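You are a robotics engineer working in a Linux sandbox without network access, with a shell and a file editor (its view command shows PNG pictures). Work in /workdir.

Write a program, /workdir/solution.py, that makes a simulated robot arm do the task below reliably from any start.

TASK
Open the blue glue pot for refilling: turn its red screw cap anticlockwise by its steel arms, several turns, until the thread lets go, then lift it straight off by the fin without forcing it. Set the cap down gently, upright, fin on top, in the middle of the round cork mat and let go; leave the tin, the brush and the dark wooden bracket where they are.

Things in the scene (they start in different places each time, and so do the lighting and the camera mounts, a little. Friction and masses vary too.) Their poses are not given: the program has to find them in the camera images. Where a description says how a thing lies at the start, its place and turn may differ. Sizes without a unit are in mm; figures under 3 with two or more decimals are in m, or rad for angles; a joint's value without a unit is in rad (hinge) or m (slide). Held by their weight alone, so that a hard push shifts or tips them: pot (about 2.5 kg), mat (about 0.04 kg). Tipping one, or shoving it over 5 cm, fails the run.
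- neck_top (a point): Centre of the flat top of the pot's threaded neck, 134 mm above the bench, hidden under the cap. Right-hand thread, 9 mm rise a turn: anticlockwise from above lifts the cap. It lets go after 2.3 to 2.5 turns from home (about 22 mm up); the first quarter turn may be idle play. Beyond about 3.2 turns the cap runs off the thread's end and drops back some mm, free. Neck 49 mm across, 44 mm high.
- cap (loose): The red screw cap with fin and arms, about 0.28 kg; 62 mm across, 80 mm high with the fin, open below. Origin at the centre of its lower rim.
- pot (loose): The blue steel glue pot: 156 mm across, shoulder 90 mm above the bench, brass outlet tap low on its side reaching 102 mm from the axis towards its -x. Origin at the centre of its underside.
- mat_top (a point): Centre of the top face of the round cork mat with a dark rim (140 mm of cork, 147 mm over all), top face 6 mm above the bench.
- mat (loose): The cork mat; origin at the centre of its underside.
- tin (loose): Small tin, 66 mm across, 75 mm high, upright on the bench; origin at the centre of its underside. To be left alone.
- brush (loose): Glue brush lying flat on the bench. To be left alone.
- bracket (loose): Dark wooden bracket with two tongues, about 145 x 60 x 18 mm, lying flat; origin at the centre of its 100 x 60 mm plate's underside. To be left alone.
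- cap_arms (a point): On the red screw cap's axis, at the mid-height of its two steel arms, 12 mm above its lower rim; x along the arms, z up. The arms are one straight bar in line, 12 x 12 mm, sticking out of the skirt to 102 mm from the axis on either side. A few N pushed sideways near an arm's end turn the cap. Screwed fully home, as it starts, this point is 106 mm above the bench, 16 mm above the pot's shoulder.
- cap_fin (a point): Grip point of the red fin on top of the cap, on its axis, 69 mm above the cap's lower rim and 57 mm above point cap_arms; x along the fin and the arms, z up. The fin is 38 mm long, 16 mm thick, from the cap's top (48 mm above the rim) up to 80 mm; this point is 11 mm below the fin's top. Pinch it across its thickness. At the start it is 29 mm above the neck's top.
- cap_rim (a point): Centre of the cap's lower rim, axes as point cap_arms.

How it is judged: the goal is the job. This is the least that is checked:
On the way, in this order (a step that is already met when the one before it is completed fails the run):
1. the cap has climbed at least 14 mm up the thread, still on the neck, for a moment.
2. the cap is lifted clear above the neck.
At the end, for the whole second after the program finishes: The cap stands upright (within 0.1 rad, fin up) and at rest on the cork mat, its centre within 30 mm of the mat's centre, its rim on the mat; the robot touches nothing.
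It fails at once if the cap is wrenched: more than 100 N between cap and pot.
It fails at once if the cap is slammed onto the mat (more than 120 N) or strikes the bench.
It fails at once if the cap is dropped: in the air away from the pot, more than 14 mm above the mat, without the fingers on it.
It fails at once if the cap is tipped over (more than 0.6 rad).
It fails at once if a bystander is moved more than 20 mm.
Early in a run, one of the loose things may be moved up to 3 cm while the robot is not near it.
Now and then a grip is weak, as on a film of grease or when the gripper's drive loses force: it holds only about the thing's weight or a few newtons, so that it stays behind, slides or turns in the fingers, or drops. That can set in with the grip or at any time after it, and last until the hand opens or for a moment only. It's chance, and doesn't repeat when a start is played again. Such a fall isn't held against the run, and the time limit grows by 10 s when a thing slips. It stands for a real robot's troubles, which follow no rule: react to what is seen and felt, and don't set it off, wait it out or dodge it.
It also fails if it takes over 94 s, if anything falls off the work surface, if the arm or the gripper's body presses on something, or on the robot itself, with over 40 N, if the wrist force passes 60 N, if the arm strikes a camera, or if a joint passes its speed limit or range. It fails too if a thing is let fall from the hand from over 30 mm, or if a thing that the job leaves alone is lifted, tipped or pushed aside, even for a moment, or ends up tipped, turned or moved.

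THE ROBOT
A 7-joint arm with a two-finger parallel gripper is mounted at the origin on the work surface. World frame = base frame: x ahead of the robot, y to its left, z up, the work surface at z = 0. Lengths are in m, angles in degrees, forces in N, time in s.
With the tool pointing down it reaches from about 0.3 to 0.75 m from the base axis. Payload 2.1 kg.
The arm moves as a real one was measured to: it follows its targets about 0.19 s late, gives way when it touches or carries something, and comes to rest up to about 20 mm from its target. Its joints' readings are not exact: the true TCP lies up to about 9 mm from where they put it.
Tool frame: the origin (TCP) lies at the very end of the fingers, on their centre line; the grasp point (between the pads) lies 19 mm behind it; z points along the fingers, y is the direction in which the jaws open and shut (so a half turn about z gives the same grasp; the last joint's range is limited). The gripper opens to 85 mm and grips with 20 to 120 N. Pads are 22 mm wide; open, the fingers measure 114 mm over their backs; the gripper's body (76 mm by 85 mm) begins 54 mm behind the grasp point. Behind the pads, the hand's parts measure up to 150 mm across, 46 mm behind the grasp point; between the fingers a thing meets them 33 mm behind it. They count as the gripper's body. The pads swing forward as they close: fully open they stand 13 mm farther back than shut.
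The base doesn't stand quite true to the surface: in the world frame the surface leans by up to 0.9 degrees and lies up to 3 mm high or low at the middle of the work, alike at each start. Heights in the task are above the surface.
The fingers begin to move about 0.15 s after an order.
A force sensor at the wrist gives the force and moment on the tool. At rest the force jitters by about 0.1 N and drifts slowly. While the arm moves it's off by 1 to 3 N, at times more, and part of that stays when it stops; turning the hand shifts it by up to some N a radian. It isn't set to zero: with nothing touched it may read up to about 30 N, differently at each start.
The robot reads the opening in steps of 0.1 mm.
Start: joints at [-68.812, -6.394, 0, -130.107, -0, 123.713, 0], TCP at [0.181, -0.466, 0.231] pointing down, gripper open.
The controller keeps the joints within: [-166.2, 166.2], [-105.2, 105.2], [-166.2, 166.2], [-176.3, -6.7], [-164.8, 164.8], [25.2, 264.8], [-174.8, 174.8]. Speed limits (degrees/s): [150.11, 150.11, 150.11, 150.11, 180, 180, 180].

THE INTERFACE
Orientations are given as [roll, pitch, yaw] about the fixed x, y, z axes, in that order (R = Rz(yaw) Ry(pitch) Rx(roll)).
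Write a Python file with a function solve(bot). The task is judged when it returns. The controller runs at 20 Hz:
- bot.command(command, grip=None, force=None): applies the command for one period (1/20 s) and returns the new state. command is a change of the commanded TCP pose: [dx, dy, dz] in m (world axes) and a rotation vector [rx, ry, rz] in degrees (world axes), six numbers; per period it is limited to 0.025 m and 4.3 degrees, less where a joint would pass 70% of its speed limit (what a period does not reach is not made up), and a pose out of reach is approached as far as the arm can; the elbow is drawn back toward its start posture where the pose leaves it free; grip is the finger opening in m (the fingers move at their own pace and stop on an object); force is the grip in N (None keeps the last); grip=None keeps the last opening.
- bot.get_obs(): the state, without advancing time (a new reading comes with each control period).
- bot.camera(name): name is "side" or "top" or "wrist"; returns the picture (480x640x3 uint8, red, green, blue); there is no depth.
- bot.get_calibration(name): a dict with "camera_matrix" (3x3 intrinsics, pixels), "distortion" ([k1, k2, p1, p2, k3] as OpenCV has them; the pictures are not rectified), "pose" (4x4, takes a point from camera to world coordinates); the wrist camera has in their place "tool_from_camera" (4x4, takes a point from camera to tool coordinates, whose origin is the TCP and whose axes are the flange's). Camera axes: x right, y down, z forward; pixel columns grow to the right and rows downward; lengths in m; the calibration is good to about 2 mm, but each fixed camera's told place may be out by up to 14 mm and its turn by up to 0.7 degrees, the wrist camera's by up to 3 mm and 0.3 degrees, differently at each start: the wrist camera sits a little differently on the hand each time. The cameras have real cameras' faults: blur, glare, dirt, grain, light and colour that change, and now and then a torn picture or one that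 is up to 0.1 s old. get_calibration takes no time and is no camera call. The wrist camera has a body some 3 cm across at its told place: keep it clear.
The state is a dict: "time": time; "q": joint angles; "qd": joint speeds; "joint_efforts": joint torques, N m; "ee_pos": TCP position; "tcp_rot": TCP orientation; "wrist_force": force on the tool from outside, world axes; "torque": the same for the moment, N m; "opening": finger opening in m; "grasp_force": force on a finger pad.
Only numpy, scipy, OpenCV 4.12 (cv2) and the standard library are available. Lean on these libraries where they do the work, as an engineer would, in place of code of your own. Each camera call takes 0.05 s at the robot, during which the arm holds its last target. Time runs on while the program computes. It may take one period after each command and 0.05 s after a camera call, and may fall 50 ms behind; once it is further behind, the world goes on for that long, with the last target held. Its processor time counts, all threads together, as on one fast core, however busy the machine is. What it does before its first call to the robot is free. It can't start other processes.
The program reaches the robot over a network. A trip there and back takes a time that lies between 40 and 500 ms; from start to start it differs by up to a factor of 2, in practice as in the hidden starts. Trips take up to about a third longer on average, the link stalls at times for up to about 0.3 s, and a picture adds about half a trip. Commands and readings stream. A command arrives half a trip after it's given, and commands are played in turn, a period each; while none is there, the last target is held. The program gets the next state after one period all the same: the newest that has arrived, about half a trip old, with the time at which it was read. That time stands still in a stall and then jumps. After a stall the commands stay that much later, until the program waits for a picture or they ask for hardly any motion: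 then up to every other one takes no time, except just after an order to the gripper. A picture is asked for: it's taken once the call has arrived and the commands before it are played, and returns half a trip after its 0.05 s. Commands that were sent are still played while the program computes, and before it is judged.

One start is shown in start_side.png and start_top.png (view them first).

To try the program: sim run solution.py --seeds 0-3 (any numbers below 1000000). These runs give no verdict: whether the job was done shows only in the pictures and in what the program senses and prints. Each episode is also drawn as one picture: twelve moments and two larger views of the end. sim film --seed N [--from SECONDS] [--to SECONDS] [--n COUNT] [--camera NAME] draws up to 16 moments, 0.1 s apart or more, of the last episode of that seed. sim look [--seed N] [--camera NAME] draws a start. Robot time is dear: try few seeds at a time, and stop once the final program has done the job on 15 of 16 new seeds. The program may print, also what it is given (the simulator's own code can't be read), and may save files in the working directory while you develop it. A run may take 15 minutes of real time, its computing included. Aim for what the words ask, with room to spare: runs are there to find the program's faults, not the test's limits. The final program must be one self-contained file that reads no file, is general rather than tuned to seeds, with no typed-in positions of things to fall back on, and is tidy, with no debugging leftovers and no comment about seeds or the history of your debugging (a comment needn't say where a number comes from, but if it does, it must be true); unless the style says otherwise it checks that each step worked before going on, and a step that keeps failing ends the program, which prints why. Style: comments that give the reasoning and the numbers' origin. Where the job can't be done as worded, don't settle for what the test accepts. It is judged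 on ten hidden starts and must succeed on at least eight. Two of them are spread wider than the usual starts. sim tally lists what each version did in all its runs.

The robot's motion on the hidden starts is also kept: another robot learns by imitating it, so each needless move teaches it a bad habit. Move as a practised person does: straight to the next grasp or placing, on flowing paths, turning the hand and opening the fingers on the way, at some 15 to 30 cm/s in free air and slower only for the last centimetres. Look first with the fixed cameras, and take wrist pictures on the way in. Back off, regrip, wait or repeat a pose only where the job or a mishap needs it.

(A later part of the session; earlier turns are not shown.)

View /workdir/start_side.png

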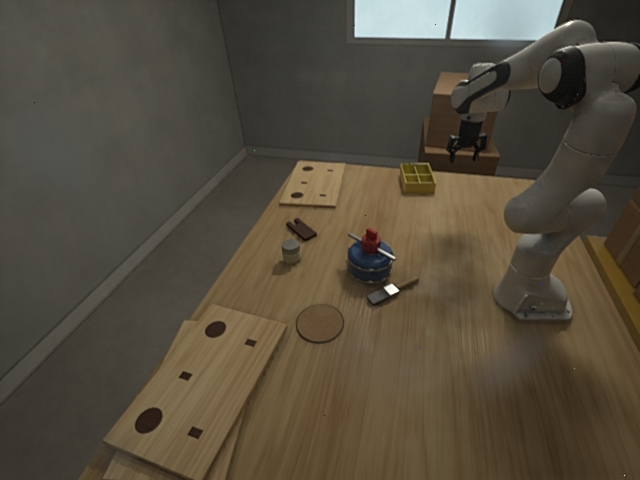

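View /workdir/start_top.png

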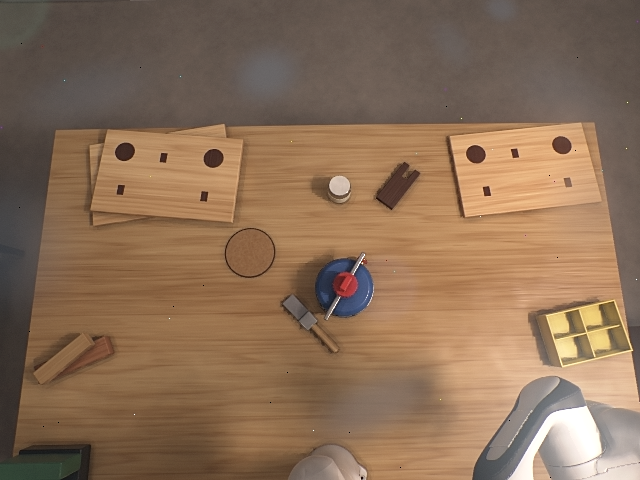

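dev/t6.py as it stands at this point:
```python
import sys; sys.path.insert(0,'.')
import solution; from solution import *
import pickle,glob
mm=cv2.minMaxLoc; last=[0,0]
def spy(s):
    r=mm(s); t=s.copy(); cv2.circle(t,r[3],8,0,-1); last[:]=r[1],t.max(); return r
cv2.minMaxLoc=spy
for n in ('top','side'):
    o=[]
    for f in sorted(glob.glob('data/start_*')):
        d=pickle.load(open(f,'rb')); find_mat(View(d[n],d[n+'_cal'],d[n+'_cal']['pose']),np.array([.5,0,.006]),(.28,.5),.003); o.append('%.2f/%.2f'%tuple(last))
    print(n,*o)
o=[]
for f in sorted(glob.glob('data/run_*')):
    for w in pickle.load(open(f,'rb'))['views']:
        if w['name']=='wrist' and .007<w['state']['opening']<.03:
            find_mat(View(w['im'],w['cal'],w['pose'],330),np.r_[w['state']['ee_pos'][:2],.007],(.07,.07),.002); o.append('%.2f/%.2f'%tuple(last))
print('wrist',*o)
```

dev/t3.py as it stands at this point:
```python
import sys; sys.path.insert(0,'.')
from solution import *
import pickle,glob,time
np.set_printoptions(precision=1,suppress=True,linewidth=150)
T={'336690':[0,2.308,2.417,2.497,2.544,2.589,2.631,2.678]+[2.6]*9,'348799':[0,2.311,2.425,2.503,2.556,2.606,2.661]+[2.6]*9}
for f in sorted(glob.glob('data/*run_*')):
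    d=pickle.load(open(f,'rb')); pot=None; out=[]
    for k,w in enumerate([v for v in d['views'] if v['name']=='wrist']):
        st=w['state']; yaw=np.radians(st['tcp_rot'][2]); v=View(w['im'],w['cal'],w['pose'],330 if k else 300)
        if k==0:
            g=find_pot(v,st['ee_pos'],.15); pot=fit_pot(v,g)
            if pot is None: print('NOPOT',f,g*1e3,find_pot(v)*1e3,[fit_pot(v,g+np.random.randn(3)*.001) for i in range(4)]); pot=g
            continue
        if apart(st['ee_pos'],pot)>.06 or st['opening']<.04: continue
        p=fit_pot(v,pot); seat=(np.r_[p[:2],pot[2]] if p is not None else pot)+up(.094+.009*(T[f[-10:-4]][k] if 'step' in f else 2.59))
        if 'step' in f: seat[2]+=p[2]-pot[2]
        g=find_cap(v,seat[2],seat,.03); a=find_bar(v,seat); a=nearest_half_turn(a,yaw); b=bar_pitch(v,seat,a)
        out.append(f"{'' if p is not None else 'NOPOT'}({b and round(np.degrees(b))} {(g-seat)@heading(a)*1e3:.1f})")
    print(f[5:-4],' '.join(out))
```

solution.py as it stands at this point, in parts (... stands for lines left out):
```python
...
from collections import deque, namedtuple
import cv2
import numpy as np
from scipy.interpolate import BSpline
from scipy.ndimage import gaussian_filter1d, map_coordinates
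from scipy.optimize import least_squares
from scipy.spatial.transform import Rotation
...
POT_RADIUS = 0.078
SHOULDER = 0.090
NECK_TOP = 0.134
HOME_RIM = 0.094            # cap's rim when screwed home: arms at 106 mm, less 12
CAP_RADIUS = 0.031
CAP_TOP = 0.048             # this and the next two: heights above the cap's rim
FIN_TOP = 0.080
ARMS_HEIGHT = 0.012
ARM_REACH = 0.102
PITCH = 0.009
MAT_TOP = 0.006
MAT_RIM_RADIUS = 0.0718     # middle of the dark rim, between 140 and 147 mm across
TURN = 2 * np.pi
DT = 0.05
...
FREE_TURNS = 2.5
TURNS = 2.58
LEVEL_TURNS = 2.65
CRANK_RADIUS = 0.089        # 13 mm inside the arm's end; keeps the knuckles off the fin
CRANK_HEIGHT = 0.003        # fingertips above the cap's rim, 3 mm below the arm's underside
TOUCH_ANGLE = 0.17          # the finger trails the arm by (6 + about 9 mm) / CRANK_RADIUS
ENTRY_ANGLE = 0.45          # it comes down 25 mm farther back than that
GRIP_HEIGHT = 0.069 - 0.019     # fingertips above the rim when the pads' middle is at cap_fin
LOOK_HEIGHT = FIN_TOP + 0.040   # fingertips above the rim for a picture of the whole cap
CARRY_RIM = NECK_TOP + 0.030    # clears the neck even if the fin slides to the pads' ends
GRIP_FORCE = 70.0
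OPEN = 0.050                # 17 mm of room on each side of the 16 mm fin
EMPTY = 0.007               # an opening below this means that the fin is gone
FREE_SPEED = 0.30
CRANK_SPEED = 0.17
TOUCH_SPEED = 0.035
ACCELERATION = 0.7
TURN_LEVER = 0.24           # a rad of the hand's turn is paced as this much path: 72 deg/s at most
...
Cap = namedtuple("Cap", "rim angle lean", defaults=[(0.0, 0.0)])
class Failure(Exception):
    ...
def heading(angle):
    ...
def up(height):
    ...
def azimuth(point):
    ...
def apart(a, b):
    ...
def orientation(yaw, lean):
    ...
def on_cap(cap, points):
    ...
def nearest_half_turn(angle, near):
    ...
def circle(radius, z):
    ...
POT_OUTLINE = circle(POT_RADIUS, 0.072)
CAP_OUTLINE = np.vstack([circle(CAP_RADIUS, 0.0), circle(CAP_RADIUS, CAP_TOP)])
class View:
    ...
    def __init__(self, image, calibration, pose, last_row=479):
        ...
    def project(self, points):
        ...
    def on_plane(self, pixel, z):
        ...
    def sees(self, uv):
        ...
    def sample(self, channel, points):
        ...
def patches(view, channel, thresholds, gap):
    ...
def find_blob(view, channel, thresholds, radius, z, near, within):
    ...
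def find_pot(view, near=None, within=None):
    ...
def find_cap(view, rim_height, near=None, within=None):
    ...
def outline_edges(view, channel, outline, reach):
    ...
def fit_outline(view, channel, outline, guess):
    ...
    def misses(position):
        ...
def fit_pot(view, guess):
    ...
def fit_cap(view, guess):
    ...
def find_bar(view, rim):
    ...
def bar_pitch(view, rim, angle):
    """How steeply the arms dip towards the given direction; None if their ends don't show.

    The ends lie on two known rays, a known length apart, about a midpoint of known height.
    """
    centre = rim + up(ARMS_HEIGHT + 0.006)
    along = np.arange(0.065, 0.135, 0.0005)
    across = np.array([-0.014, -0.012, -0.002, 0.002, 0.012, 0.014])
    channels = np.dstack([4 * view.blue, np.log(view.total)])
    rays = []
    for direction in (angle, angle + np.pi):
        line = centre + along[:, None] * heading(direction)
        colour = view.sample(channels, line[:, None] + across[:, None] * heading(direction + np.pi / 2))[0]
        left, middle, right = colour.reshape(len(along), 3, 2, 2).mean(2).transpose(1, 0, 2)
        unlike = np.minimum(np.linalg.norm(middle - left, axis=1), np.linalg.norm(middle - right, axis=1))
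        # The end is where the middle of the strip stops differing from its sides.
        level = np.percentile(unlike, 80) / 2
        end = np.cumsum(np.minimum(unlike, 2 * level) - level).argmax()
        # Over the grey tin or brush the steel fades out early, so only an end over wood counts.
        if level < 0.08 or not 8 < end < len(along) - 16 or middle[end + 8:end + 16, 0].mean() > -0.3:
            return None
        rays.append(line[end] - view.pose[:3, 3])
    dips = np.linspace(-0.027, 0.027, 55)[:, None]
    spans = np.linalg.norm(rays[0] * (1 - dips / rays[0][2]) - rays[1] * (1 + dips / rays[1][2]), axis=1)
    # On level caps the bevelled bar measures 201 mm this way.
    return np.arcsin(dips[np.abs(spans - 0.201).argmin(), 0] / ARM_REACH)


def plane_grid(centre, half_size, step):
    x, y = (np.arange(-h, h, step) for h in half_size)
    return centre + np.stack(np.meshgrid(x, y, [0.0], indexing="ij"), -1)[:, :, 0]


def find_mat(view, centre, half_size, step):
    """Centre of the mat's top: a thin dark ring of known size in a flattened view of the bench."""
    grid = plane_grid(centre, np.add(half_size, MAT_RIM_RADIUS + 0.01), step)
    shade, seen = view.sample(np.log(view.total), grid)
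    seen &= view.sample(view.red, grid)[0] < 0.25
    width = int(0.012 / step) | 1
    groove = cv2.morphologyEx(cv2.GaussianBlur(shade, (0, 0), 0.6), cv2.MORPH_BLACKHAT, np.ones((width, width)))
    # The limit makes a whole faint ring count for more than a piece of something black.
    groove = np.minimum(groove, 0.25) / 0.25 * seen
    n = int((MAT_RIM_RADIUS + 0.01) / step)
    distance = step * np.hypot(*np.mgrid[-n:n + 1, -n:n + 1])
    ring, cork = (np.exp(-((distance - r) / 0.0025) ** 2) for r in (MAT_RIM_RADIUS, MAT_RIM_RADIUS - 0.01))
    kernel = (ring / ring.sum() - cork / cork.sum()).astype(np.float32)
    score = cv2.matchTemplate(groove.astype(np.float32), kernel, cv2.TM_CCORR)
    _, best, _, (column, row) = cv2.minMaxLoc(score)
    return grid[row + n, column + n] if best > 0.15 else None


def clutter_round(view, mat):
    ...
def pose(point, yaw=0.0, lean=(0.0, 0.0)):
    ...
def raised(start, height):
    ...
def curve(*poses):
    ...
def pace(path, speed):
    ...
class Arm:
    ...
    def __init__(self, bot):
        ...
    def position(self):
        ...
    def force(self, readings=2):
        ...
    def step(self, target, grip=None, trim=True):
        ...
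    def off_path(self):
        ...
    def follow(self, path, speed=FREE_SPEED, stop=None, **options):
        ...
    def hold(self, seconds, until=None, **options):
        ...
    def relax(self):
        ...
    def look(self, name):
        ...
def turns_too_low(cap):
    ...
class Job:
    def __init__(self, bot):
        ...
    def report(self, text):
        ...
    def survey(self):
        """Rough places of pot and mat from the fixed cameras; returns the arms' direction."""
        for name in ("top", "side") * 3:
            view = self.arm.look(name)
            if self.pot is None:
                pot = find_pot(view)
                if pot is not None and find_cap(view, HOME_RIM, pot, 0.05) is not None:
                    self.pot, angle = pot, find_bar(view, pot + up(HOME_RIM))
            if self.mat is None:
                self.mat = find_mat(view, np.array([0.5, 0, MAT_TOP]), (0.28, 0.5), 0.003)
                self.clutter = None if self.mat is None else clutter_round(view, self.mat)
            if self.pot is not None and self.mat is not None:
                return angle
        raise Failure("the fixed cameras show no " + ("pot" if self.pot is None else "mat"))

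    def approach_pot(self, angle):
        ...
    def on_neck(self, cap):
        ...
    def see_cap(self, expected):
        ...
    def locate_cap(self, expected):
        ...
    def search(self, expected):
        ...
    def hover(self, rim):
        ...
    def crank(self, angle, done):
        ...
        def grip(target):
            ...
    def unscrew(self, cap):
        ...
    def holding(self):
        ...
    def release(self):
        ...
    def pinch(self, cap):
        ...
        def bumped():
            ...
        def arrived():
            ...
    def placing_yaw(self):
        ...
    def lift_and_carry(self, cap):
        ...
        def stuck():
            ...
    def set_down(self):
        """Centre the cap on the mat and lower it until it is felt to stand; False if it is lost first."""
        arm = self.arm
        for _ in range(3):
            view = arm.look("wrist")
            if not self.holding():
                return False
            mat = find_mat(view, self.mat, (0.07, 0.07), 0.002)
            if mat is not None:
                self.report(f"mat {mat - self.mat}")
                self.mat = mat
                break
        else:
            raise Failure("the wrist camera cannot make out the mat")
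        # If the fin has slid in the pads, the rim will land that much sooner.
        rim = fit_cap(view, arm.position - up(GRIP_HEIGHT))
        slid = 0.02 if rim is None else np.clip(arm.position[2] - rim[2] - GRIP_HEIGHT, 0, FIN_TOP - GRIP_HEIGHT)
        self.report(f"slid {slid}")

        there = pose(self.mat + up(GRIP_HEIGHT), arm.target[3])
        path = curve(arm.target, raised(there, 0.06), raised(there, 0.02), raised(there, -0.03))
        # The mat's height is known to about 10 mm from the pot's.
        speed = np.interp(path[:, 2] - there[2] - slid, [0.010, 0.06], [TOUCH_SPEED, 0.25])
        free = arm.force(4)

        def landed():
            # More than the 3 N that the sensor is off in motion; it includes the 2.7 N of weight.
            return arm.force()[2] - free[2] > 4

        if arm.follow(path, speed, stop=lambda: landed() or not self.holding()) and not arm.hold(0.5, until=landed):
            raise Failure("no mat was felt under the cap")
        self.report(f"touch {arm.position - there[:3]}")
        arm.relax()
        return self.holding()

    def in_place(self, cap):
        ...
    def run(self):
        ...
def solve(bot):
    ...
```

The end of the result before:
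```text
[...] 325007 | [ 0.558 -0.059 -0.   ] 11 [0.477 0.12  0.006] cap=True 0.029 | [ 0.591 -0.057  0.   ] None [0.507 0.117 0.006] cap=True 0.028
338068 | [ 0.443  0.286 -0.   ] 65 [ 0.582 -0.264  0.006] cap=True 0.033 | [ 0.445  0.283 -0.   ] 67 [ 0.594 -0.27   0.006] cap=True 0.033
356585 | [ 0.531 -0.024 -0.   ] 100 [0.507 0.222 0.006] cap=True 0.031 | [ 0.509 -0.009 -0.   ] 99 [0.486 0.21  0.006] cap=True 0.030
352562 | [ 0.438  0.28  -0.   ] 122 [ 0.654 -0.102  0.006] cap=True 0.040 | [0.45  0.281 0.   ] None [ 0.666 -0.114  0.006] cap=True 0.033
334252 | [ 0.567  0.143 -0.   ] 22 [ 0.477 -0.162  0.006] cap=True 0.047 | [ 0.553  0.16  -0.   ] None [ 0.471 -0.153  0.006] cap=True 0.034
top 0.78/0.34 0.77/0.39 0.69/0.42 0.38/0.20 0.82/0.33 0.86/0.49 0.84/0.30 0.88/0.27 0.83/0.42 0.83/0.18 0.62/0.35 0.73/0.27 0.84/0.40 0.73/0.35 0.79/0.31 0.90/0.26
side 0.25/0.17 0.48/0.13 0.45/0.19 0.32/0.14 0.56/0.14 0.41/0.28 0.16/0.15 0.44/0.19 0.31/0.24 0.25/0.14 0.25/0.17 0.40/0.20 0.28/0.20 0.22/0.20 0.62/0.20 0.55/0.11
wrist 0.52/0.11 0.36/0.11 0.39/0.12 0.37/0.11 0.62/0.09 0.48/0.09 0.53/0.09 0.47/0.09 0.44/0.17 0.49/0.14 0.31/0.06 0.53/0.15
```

```bash
cd /workdir; python3 - <<'E'
exec(open('dev/ed.py').read())
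rep("mean() > -0.3:","mean() > -0.12:")
rep('''    seen &= view.sample(view.red, grid)[0] < 0.25
''','''    # The pot is nearly the mat's size and has dark lines round it; leave it and the cap out.
    painted = (view.sample(view.blue, grid)[0] > 0.04) | (view.sample(view.red, grid)[0] > 0.25)
    seen &= cv2.dilate(painted.astype(np.uint8), np.ones((7, 7))) == 0
''')
save()
E
python3 dev/t6.py; python3 dev/t3.py
```

```text
top 0.78/0.19 0.77/0.20 0.69/0.18 0.38/0.11 0.82/0.18 0.86/0.24 0.84/0.20 0.88/0.15 0.83/0.23 0.83/0.18 0.62/0.19 0.73/0.25 0.84/0.17 0.73/0.23 0.79/0.16 0.90/0.23
side 0.25/0.16 0.48/0.13 0.45/0.15 0.32/0.13 0.56/0.13 0.41/0.18 0.15/0.14 0.44/0.19 0.31/0.16 0.25/0.12 0.25/0.13 0.40/0.14 0.28/0.13 0.22/0.09 0.62/0.16 0.55/0.11
wrist 0.51/0.06 0.38/0.10 0.40/0.11 0.35/0.09 0.60/0.08 0.48/0.09 0.52/0.11 0.47/0.05 0.40/0.15 0.47/0.12 0.33/0.06 0.49/0.13
run_313440 (3 6.0)
run_318454 (1 2.8)
run_321152 (2 4.4)
run_325007 (1 5.1)
run_332705 (1 -2.0)
run_336690 (1 1.7) (1 2.1)
run_337912 (-1 -0.1)
run_346063 (0.0 3.4)
run_348799 (2 0.8)
run_354343 (-3 1.4)
run_356215 (None -0.8) (None 3.8)
run_359846 (1 1.9)
steprun_336690 (-1 -3.2) (5 0.1) (1 3.8) (None 2.1) (-1 4.4) (-2 -0.8) (-2 -0.7) (7 1.3) (7 4.3) (None 10.3) (None -2.8) (None -2.7) (13 6.7) (13 9.2) (14 6.7)
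steprun_348799 (-1 0.1) (0.0 -3.2) (-1 -1.9) (1 -1.1) (-1 3.4) (3 0.9) (10 2.6) (-5 -9.0) (-7 -8.3) (-7 -9.9) (-8 -7.0) (12 1.7)
```

```bash
cd /workdir; python3 - <<'E'
exec(open('dev/ed.py').read())
if "if best > 0.15 else None" in s:
    rep("def find_mat(view, centre, half_size, step):","def find_mat(view, centre, half_size, step, least_score):")
    rep("if best > 0.15 else None","if best > least_score else None")
    rep("""                self.mat = find_mat(view, np.array([0.5, 0, MAT_TOP]), (0.28, 0.5), 0.003)""",
"""                # From the top, mats scored 0.38 and more, other things 0.25 at most.
                self.mat = find_mat(view, np.array([0.5, 0, MAT_TOP]), (0.28, 0.5), 0.003, 0.28)""")
    rep("""            mat = find_mat(view, self.mat, (0.07, 0.07), 0.002)""",
"""            # Half hidden by the cap, mats scored 0.33 and more, other things 0.15 at most.
            mat = find_mat(view, self.mat, (0.08, 0.08), 0.002, 0.2)""")
    save()
E
sed -n '/^# Motion/,$p' solution.py
```

```text
# Motion.  A pose is [x, y, z, yaw, lean about x, lean about y]; at no lean the
# hand points straight down.
# =============================================================================

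def pose(point, yaw=0.0, lean=(0.0, 0.0)):
    return np.r_[point, yaw, lean]


def raised(start, height):
    return start + pose(up(height))


def curve(*poses):
    """A smooth path from the first pose to the last that rounds off those between."""
    degree = min(2, len(poses) - 1)
    knots = np.r_[[0] * degree, np.linspace(0, 1, len(poses) - degree + 1), [1] * degree]
    return BSpline(knots, np.array(poses), degree)(np.linspace(0, 1, 150))


def pace(path, speed):
    """One pose a period along a path, from rest to rest, within speed and acceleration limits."""
    steps = np.diff(path, axis=0) * np.repeat([1, TURN_LEVER], 3)
    length = np.linalg.norm(steps, axis=1) + 1e-9
    bend = np.linalg.norm(np.diff(steps / length[:, None], axis=0), axis=1)
    radius = (length[1:] + length[:-1]) / 2 / (bend + 1e-9)
    v = np.minimum(speed, np.r_[0, np.maximum(np.sqrt(ACCELERATION * radius), TOUCH_SPEED), 0])
    # v^2 may change by at most 2 a ds, going forward and going back.
    ramp = 2 * ACCELERATION * np.r_[0, np.cumsum(length)]
    vv = ramp + np.minimum.accumulate(v ** 2 - ramp)
    v = np.sqrt(np.maximum(np.minimum.accumulate((vv + ramp)[::-1])[::-1] - ramp, 0))
    t = np.r_[0, np.cumsum(2 * length / (v[1:] + v[:-1] + 1e-9))]
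    ticks = np.linspace(0, t[-1], int(t[-1] / DT) + 2)[1:]
    return np.stack([np.interp(ticks, t, column) for column in path.T], 1)


class Arm:
    """Streams poses to the soft, lagging arm and trims out its sag and friction."""

    def __init__(self, bot):
        self.bot = bot
        self.state = bot.get_obs()
        self.target = pose(self.position, np.radians(self.state["tcp_rot"][2]))
        self.sent = self.target.copy()
        self.trim = up(0.004)                   # the arm hangs 3 to 8 mm below its target
        self.speed = 0.0
        self.trail = deque([self.target[:3]] * 10, maxlen=10)
        self.forces = deque([np.array(self.state["wrist_force"])], maxlen=8)

    @property
    def position(self):
        return np.array(self.state["ee_pos"])

    def force(self, readings=2):
        return np.mean(list(self.forces)[-readings:], axis=0)

    def step(self, target, grip=None, trim=True):
        """One period.  grip is an opening, or a function of the target that gives one."""
        # Fitted to moves in free air: reaching out or in lags 0.06 s more than swinging
        # sideways, and reach and height each spill into the other by about 0.027 s of speed.
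        outward = heading(azimuth(target))
        velocity = (target - self.target)[:3] / DT
        lead = (outward @ velocity) * (0.06 * outward - up(0.027)) - 0.027 * velocity[2] * outward
        wanted = target + pose(self.trim + lead)
        # Stay inside the controller's limits for a period: what it cuts off is lost.
        change = wanted - self.sent
        wanted = self.sent + change / max(1, np.linalg.norm(change[:3]) / 0.024,
                                          np.linalg.norm(change[3:]) / np.radians(4.2))
        turn = orientation(wanted[3], wanted[4:]) * orientation(self.sent[3], self.sent[4:]).inv()
        before = self.state
        self.state = self.bot.command([*(wanted - self.sent)[:3], *turn.as_rotvec(degrees=True)],
                                      grip=grip(target) if callable(grip) else grip, force=GRIP_FORCE)
        self.sent, self.target = wanted, np.array(target)
        self.trail.append(self.target[:3])
        elapsed = self.state["time"] - before["time"]
        if elapsed > 0:                         # a stalled link repeats its last reading
            self.speed = np.linalg.norm(self.position - before["ee_pos"]) / elapsed
            self.forces.append(np.array(self.state["wrist_force"]))
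            if trim:
                # 2 /s is well damped for the loop's 0.35 s delay.  Errors at speed
                # pass by themselves, so they are given less weight.
                gain = 0.1 / (1 + (self.speed / 0.12) ** 2)
                self.trim = np.clip(self.trim + gain * self.off_path(), -0.03, 0.03)

    def off_path(self):
        """From the tip to the path of 0.15 to 0.45 s ago, so that lag isn't taken for error."""
        trail = np.array(self.trail)[:-3]
        start, leg = trail[:-1], np.diff(trail, axis=0)
        share = ((self.position - start) * leg).sum(1) / ((leg * leg).sum(1) + 1e-12)
        gaps = start + np.clip(share, 0, 1)[:, None] * leg - self.position
        return gaps[np.linalg.norm(gaps, axis=1).argmin()]

    def follow(self, path, speed=FREE_SPEED, stop=None, **options):
        """Run a path; False if stop() cut it short."""
        for target in pace(path, speed):
            self.step(target, **options)
            if stop and stop():
                return False
        return True

    def hold(self, seconds, until=None, **options):
        for _ in range(round(seconds / DT)):
            self.step(self.target, **options)
            if until and until():
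                return True
        return False

    def relax(self):
        """After a contact, drop the part of the target that the arm never reached."""
        self.step(np.r_[self.position, self.target[3:]], trim=False)
        self.trail.extend([self.target[:3]] * 10)

    def look(self, name):
        if name == "wrist":
            # A picture's age is known to 0.1 s at best.  Ask for it when the arm is
            # about to arrive: it will then have all but stopped at the exposure.
            self.hold(0.8, until=lambda: self.speed < 0.05 and np.linalg.norm(self.position - self.target[:3]) < 0.012)
        calibration = self.bot.get_calibration(name)
        image = self.bot.camera(name)
        self.state = self.bot.get_obs()
        self.trail.extend([self.target[:3]] * 3)    # the arm catches up during the call
        if name != "wrist":
            return View(image, calibration, calibration["pose"])
        tool = np.eye(4)
        tool[:3, :3] = Rotation.from_euler("xyz", self.state["tcp_rot"], degrees=True).as_matrix()
        tool[:3, 3] = self.position
        # Shut, the fingertips reach up to row 300; parted, they leave the cap's sides free.
        last_row = 330 if self.state["opening"] > EMPTY else 300
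        return View(image, calibration, tool @ calibration["tool_from_camera"], last_row)


# =============================================================================
# The job
# =============================================================================

def turns_too_low(cap):
    """The thread keeps a cap level, so what looks like a dip of its far arm is missing height."""
    missing = max(0.0, cap.lean @ heading(cap.angle + np.pi / 2)[:2]) * ARM_REACH
    return round(2 * missing / PITCH) / 2


class Job:
    def __init__(self, bot):
        self.arm = Arm(bot)
        self.pot = None         # centre of its underside
        self.mat = None         # centre of its top
        self.clutter = None
        self.turns = 0.0        # from home

    def report(self, text):
        print(f"{self.arm.state['time']:5.1f} s  {text}")

    # ---- Looking -------------------------------------------------------------

    def survey(self):
        """Rough places of pot and mat from the fixed cameras; returns the arms' direction."""
        for name in ("top", "side") * 3:
            view = self.arm.look(name)
            if self.pot is None:
                pot = find_pot(view)
                if pot is not None and find_cap(view, HOME_RIM, pot, 0.05) is not None:
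                    self.pot, angle = pot, find_bar(view, pot + up(HOME_RIM))
            if self.mat is None:
                # From the top, mats scored 0.38 and more, other things 0.25 at most.
                self.mat = find_mat(view, np.array([0.5, 0, MAT_TOP]), (0.28, 0.5), 0.003, 0.28)
                self.clutter = None if self.mat is None else clutter_round(view, self.mat)
            if self.pot is not None and self.mat is not None:
                return angle
        raise Failure("the fixed cameras show no " + ("pot" if self.pot is None else "mat"))

    def approach_pot(self, angle):
        """Fly to where the way down to an arm begins, and measure the closed pot from there."""
        arm = self.arm
        yaw = azimuth(self.pot)
        if angle is not None:
            yaw = nearest_half_turn(angle - ENTRY_ANGLE, yaw)
        for _ in range(4):
            # Here the whole pot is in the picture, clear of the fingers.
            arm.follow(curve(arm.target, pose(self.pot + 0.035 * heading(yaw) + up(0.25), yaw)), grip=0.0)
            view = arm.look("wrist")
            rough = find_pot(view, self.pot, 0.12)
            if rough is None:
                continue
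            fine = fit_pot(view, rough)
            # Arm and bench together can be some 15 mm out in height, not more.
            if fine is None or abs(fine[2]) > 0.02:
                self.pot = rough
                continue
            self.pot = fine
            angle = find_bar(view, self.pot + up(HOME_RIM))
            if angle is not None:
                return Cap(self.pot + up(HOME_RIM), angle)
        raise Failure("the wrist camera cannot make out the pot")

    def on_neck(self, cap):
        return apart(cap.rim, self.pot) < 0.02

    def see_cap(self, expected):
        """The cap from a wrist picture, if it stands near the expected centre of its rim."""
        view, yaw = self.arm.look("wrist"), self.arm.target[3]
        seat = self.pot + up(HOME_RIM + PITCH * self.turns)
        if find_cap(view, seat[2], seat, 0.03) is not None:
            # The neck keeps the rim within 3 mm of the pot's axis, and the pot's outline
            # is surer than the cap's, whose skirt mirrors the blue.
            pot = fit_pot(view, self.pot)
            if pot is not None and abs(pot[2] - self.pot[2]) < 0.008:
                self.pot[:2] = seat[:2] = pot[:2]
            angle = find_bar(view, seat)
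            if angle is None:
                return None
            angle = nearest_half_turn(angle, yaw)
            # The bar's ends tell their height only if it points away from the camera.
            pitch = bar_pitch(view, seat, angle) if abs(angle - yaw) < 0.7 else None
            # Level caps read within 3 degrees, rocked ones 7 and more.
            if pitch is None or abs(pitch) < np.radians(5):
                return Cap(seat, angle)
            return Cap(seat, angle, pitch * heading(angle + np.pi / 2)[:2])

        rough = find_cap(view, expected[2], expected, 0.08)
        rim = None if rough is None else fit_cap(view, rough)
        if rim is None:
            return None
        # The fitted height is good to 10 mm: enough to tell what the cap stands on.
        on_shoulder = rim[2] - self.pot[2] > SHOULDER / 2
        support = SHOULDER if on_shoulder else MAT_TOP * (apart(rim, self.mat) < MAT_RIM_RADIUS)
        rim = view.on_plane(view.project(rim + up(CAP_TOP)), self.pot[2] + support + CAP_TOP) - up(CAP_TOP)
        angle = find_bar(view, rim)
        return None if angle is None else Cap(rim, nearest_half_turn(angle, yaw))

    def locate_cap(self, expected):
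        """The cap's pose.  If it isn't under the hand, search for it and go there."""
        for attempt in range(5):
            if attempt > 1:                     # the first miss may be just a bad picture
                expected = self.search(expected)
                self.hover(expected)
            cap = self.see_cap(expected)
            if cap is not None:
                return cap
        raise Failure("the cap cannot be found standing anywhere")

    def search(self, expected):
        for name in ("wrist", "top", "side"):
            view = self.arm.look(name)
            found = find_cap(view, self.pot[2] + NECK_TOP - 0.02, self.pot, 0.045)
            if found is None:
                found = find_cap(view, self.pot[2])
            if found is not None:
                return found
        return expected

    def hover(self, rim):
        """Take the open hand to where it can see a cap at this place, keeping over the pot's top."""
        arm = self.arm
        there = pose(rim + up(LOOK_HEIGHT), arm.target[3])
        height = max(there[2], arm.target[2])
        if apart(there, arm.target) > 0.04:
            height = max(height, self.pot[2] + CARRY_RIM + GRIP_HEIGHT)
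        arm.follow(curve(arm.target, raised(arm.target, height - arm.target[2]),
                         raised(there, height - there[2]), there), grip=OPEN)

    # ---- Unscrewing ------------------------------------------------------------

    def crank(self, angle, done):
        """Down behind an arm, round and round, and up over the fin, in one movement.

        The cap starts at this angle, with so many turns done.  Returns where its rim should end.
        """
        arm = self.arm
        turns = TURNS - done
        start = nearest_half_turn(angle, arm.target[3] + ENTRY_ANGLE)
        sweep = np.arange(-ENTRY_ANGLE, turns * TURN - TOUCH_ANGLE, 0.02)
        # The tip climbs with the thread, a little late for its idle play.
        climb = PITCH * np.maximum(sweep / TURN - 0.1, 0)
        base = self.pot + up(HOME_RIM + PITCH * done)
        points = base + np.c_[CRANK_RADIUS * np.cos(start + sweep),
                              CRANK_RADIUS * np.sin(start + sweep), CRANK_HEIGHT + climb]
        # Meanwhile the hand drifts round to the yaw that the fin will have.
        last_yaw = nearest_half_turn(start + turns * TURN, azimuth(self.pot))
        helix = np.c_[points, np.linspace(arm.target[3], last_yaw, len(sweep)), np.zeros((len(sweep), 2))]

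        behind = helix[0] - pose(0.012 * heading(start - ENTRY_ANGLE + np.pi / 2))
        way_in = curve(arm.target, raised(behind, 0.12), behind, helix[0])[:-1]
        rim = base + up(climb[-1])
        over = pose(rim + up(LOOK_HEIGHT), last_yaw)
        # Rising 4 mm behind the arm, the finger doesn't drag it up.
        clear = raised(helix[-1] - pose(0.004 * heading(start + sweep[-1] + np.pi / 2)), 0.015)
        way_out = curve(helix[-1], clear, raised(clear, over[2] - clear[2]), over)[1:]
        # Slow until the finger has met the arm, and again at the end so that the cap doesn't spin on.
        push = np.minimum(np.interp(sweep, [-TOUCH_ANGLE, 0.4], [0.06, CRANK_SPEED]),
                          np.interp(sweep[-1] - sweep, [0, 0.6], [0.04, CRANK_SPEED]))
        speed = np.r_[np.interp(way_in[:, 2] - helix[0, 2], [0.01, 0.06], [0.06, FREE_SPEED]),
                      push, np.full(len(way_out), FREE_SPEED)]

        def grip(target):
            leaving = abs(target[3] - last_yaw) < 1e-6 and target[2] > helix[-1, 2] + 0.04
            return OPEN if leaving else 0.0

        # Turning takes about 1 N; 12 N is about what would shove the 2.5 kg pot.
        free = arm.force(6)
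        if not arm.follow(np.vstack([way_in, helix, way_out]), speed, grip=grip,
                          stop=lambda: np.linalg.norm(arm.force(3) - free) > 12):
            self.report("the finger is blocked: coming up for another look")
            arm.relax()
            arm.follow(curve(arm.target, raised(arm.target, over[2] - arm.target[2]), over), 0.2)
            arm.hold(0.4, grip=OPEN)
        return rim

    def unscrew(self, cap):
        """Crank until the cap is seen to be far enough round; returns its pose."""
        for _ in range(4):
            first_angle, first_turns = cap.angle, self.turns
            self.turns = TURNS
            cap = self.locate_cap(self.crank(first_angle, first_turns))
            if not self.on_neck(cap):
                return cap
            # The arms' direction gives the count exactly, but for whole half turns.
            turned = nearest_half_turn(cap.angle - first_angle, (TURNS - first_turns) * TURN)
            self.turns = first_turns + turned / TURN
            if self.turns < TURNS - 0.04:       # the arm didn't stay with the finger
                self.turns = max(0.0, self.turns - turns_too_low(cap))
            self.report(f"the cap is {self.turns:.2f} turns from home")
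            if self.turns > FREE_TURNS:
                return cap if self.turns > LEVEL_TURNS else Cap(cap.rim, cap.angle)
        raise Failure("the cap does not turn far enough")

    # ---- Moving the cap ----------------------------------------------------------

    def holding(self):
        return self.arm.state["opening"] > EMPTY

    def release(self):
        """Open, and rise clear of the fin as soon as the pads have left it."""
        arm = self.arm
        if not arm.hold(1.5, until=lambda: arm.state["opening"] > 0.022, grip=OPEN, trim=False):
            raise Failure("the fingers do not open")
        rim = arm.target[:3] - up(GRIP_HEIGHT)
        arm.follow(curve(arm.target, pose(rim + up(LOOK_HEIGHT), arm.target[3])))
        return rim

    def pinch(self, cap):
        """Come down along the cap's axis and close on the fin; False if that went wrong."""
        arm = self.arm
        # Of the two equal grasps, the one nearer the middle of the last joint's range.
        yaw = cap.angle if abs(cap.angle - azimuth(cap.rim)) < 2.0 else nearest_half_turn(cap.angle, azimuth(cap.rim))
        above, there = (pose(on_cap(cap, up(GRIP_HEIGHT + h)), yaw, cap.lean) for h in (0.05, 0))
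        path = curve(arm.target, above, (above + there) / 2, there)
        free = arm.force(4)

        def bumped():
            # Touching the cap's top in the last millimetres does no harm; higher up it is a miss.
            return arm.force()[2] - free[2] > 5 and arm.position[2] > there[2] + 0.01

        def arrived():
            # The pads need 0.4 s to reach the fin, in which the hand finishes settling.
            return apart(arm.position, there) < 0.005 and arm.position[2] < there[2] + 0.008

        if arm.follow(path, np.interp(path[:, 2] - there[2], [0.008, 0.04], [0.05, 0.2]), stop=bumped, grip=OPEN):
            arm.hold(1.0, until=lambda: bumped() or arrived())
        if bumped():
            arm.relax()
            return False
        arm.hold(0.4, until=lambda: arm.state["grasp_force"] > 2, grip=0.0)
        firm = arm.hold(1.2, until=lambda: arm.state["grasp_force"] > GRIP_FORCE / 2, grip=0.0, trim=False)
        return firm and EMPTY < arm.state["opening"] < 0.024

    def placing_yaw(self):
        """The arms overhang the mat by 30 mm, 12 mm above the bench: aim them at free ground."""
        here = self.arm.target
        yaws = azimuth(self.mat) + np.radians(np.arange(-120, 121))
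        cost = self.clutter[np.round(np.degrees(yaws)).astype(int) % 180] + 0.04 * np.abs(yaws - here[3])
        return yaws[cost.argmin()]

    def lift_and_carry(self, cap):
        """Straight up and over to the mat.  Returns "carried", "stuck" or "lost"."""
        arm = self.arm
        start, yaw = arm.target.copy(), self.placing_yaw()
        # A leaning cap is righted about its rim in the first 10 mm of the rise.
        level = pose(cap.rim + up(GRIP_HEIGHT + 0.01), start[3])
        top = raised(level, self.pot[2] + CARRY_RIM + GRIP_HEIGHT - level[2])
        over = pose(self.mat + up(0.10 + GRIP_HEIGHT), yaw)
        if not self.on_neck(cap) and apart(cap.rim, self.mat) < 0.08:
            top[2] = over[2]                    # no pot or tin to fly over
        rise = curve(start, level, top)
        swing = curve(top, raised(top, 0.015), raised(over, top[2] - over[2] + 0.015), over)[1:]
        speed = np.r_[np.interp(rise[:, 2] - start[2], [0.012, 0.035], [0.05, 0.2]), np.full(len(swing), FREE_SPEED)]
        free = arm.force(2)

        def stuck():
            # The cap weighs 2.7 N; 12 N is half of what would lift the pot.
            return arm.position[2] < start[2] + 0.02 and free[2] - arm.force()[2] > 12

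        if arm.follow(np.vstack([rise, swing]), speed, stop=lambda: stuck() or not self.holding()):
            return "carried"
        if not self.holding():
            return "lost"
        arm.follow(curve(arm.target, start), 0.1, trim=False)
        return "stuck"

    def set_down(self):
        """Centre the cap on the mat and lower it until it is felt to stand; False if it is lost first."""
        arm = self.arm
        for _ in range(3):
            view = arm.look("wrist")
            if not self.holding():
                return False
            # Half hidden by the cap, mats scored 0.33 and more, other things 0.15 at most.
            mat = find_mat(view, self.mat, (0.08, 0.08), 0.002, 0.2)
            if mat is not None:
                self.report(f"mat {mat - self.mat}")
                self.mat = mat
                break
        else:
            raise Failure("the wrist camera cannot make out the mat")
        # If the fin has slid in the pads, the rim will land that much sooner.
        rim = fit_cap(view, arm.position - up(GRIP_HEIGHT))
        slid = 0.02 if rim is None else np.clip(arm.position[2] - rim[2] - GRIP_HEIGHT, 0, FIN_TOP - GRIP_HEIGHT)
        self.report(f"slid {slid}")

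        there = pose(self.mat + up(GRIP_HEIGHT), arm.target[3])
        path = curve(arm.target, raised(there, 0.06), raised(there, 0.02), raised(there, -0.03))
        # The mat's height is known to about 10 mm from the pot's.
        speed = np.interp(path[:, 2] - there[2] - slid, [0.010, 0.06], [TOUCH_SPEED, 0.25])
        free = arm.force(4)

        def landed():
            # More than the 3 N that the sensor is off in motion; it includes the 2.7 N of weight.
            return arm.force()[2] - free[2] > 4

        if arm.follow(path, speed, stop=lambda: landed() or not self.holding()) and not arm.hold(0.5, until=landed):
            raise Failure("no mat was felt under the cap")
        self.report(f"touch {arm.position - there[:3]}")
        arm.relax()
        return self.holding()

    def in_place(self, cap):
        # 20 mm leaves a third of the allowed 30 mm for the measurement.
        return apart(cap.rim, self.mat) < 0.02

    def run(self):
        angle = self.survey()
        rough_pot = self.pot.copy()
        cap = self.approach_pot(angle)
        self.mat += self.pot - rough_pot        # most of the fixed camera's error is common to both
        cap = self.unscrew(cap)
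        for _ in range(6):
            outcome = self.lift_and_carry(cap) if self.pinch(cap) else "missed"
            if outcome == "carried" and not self.set_down():
                outcome = "lost"
            if outcome == "lost":
                self.report("the cap has slipped from the fingers")
                here = self.arm.position
                below = cap.rim if apart(here, cap.rim) < 0.02 else np.append(here[:2], self.pot[2])
                self.hover(below)
            else:
                below = self.release()
            cap = self.locate_cap(below)
            if self.in_place(cap):
                self.report(f"done: the cap stands {apart(cap.rim, self.mat) * 1000:.0f} mm from the mat's centre")
                return
            if outcome == "stuck" and self.on_neck(cap):
                # The finger must have lost one arm and taken up the other, at least once.
                self.report("the thread still holds: turning on")
                self.turns = max(0.0, self.turns - max(0.5, turns_too_low(cap)))
                cap = self.unscrew(cap)
            else:
                self.report("taking hold again")
        raise Failure("the cap keeps failing to reach the mat")


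def solve(bot):
    try:
        Job(bot).run()
    except Failure as failure:
        print("Gave up:", failure)
```

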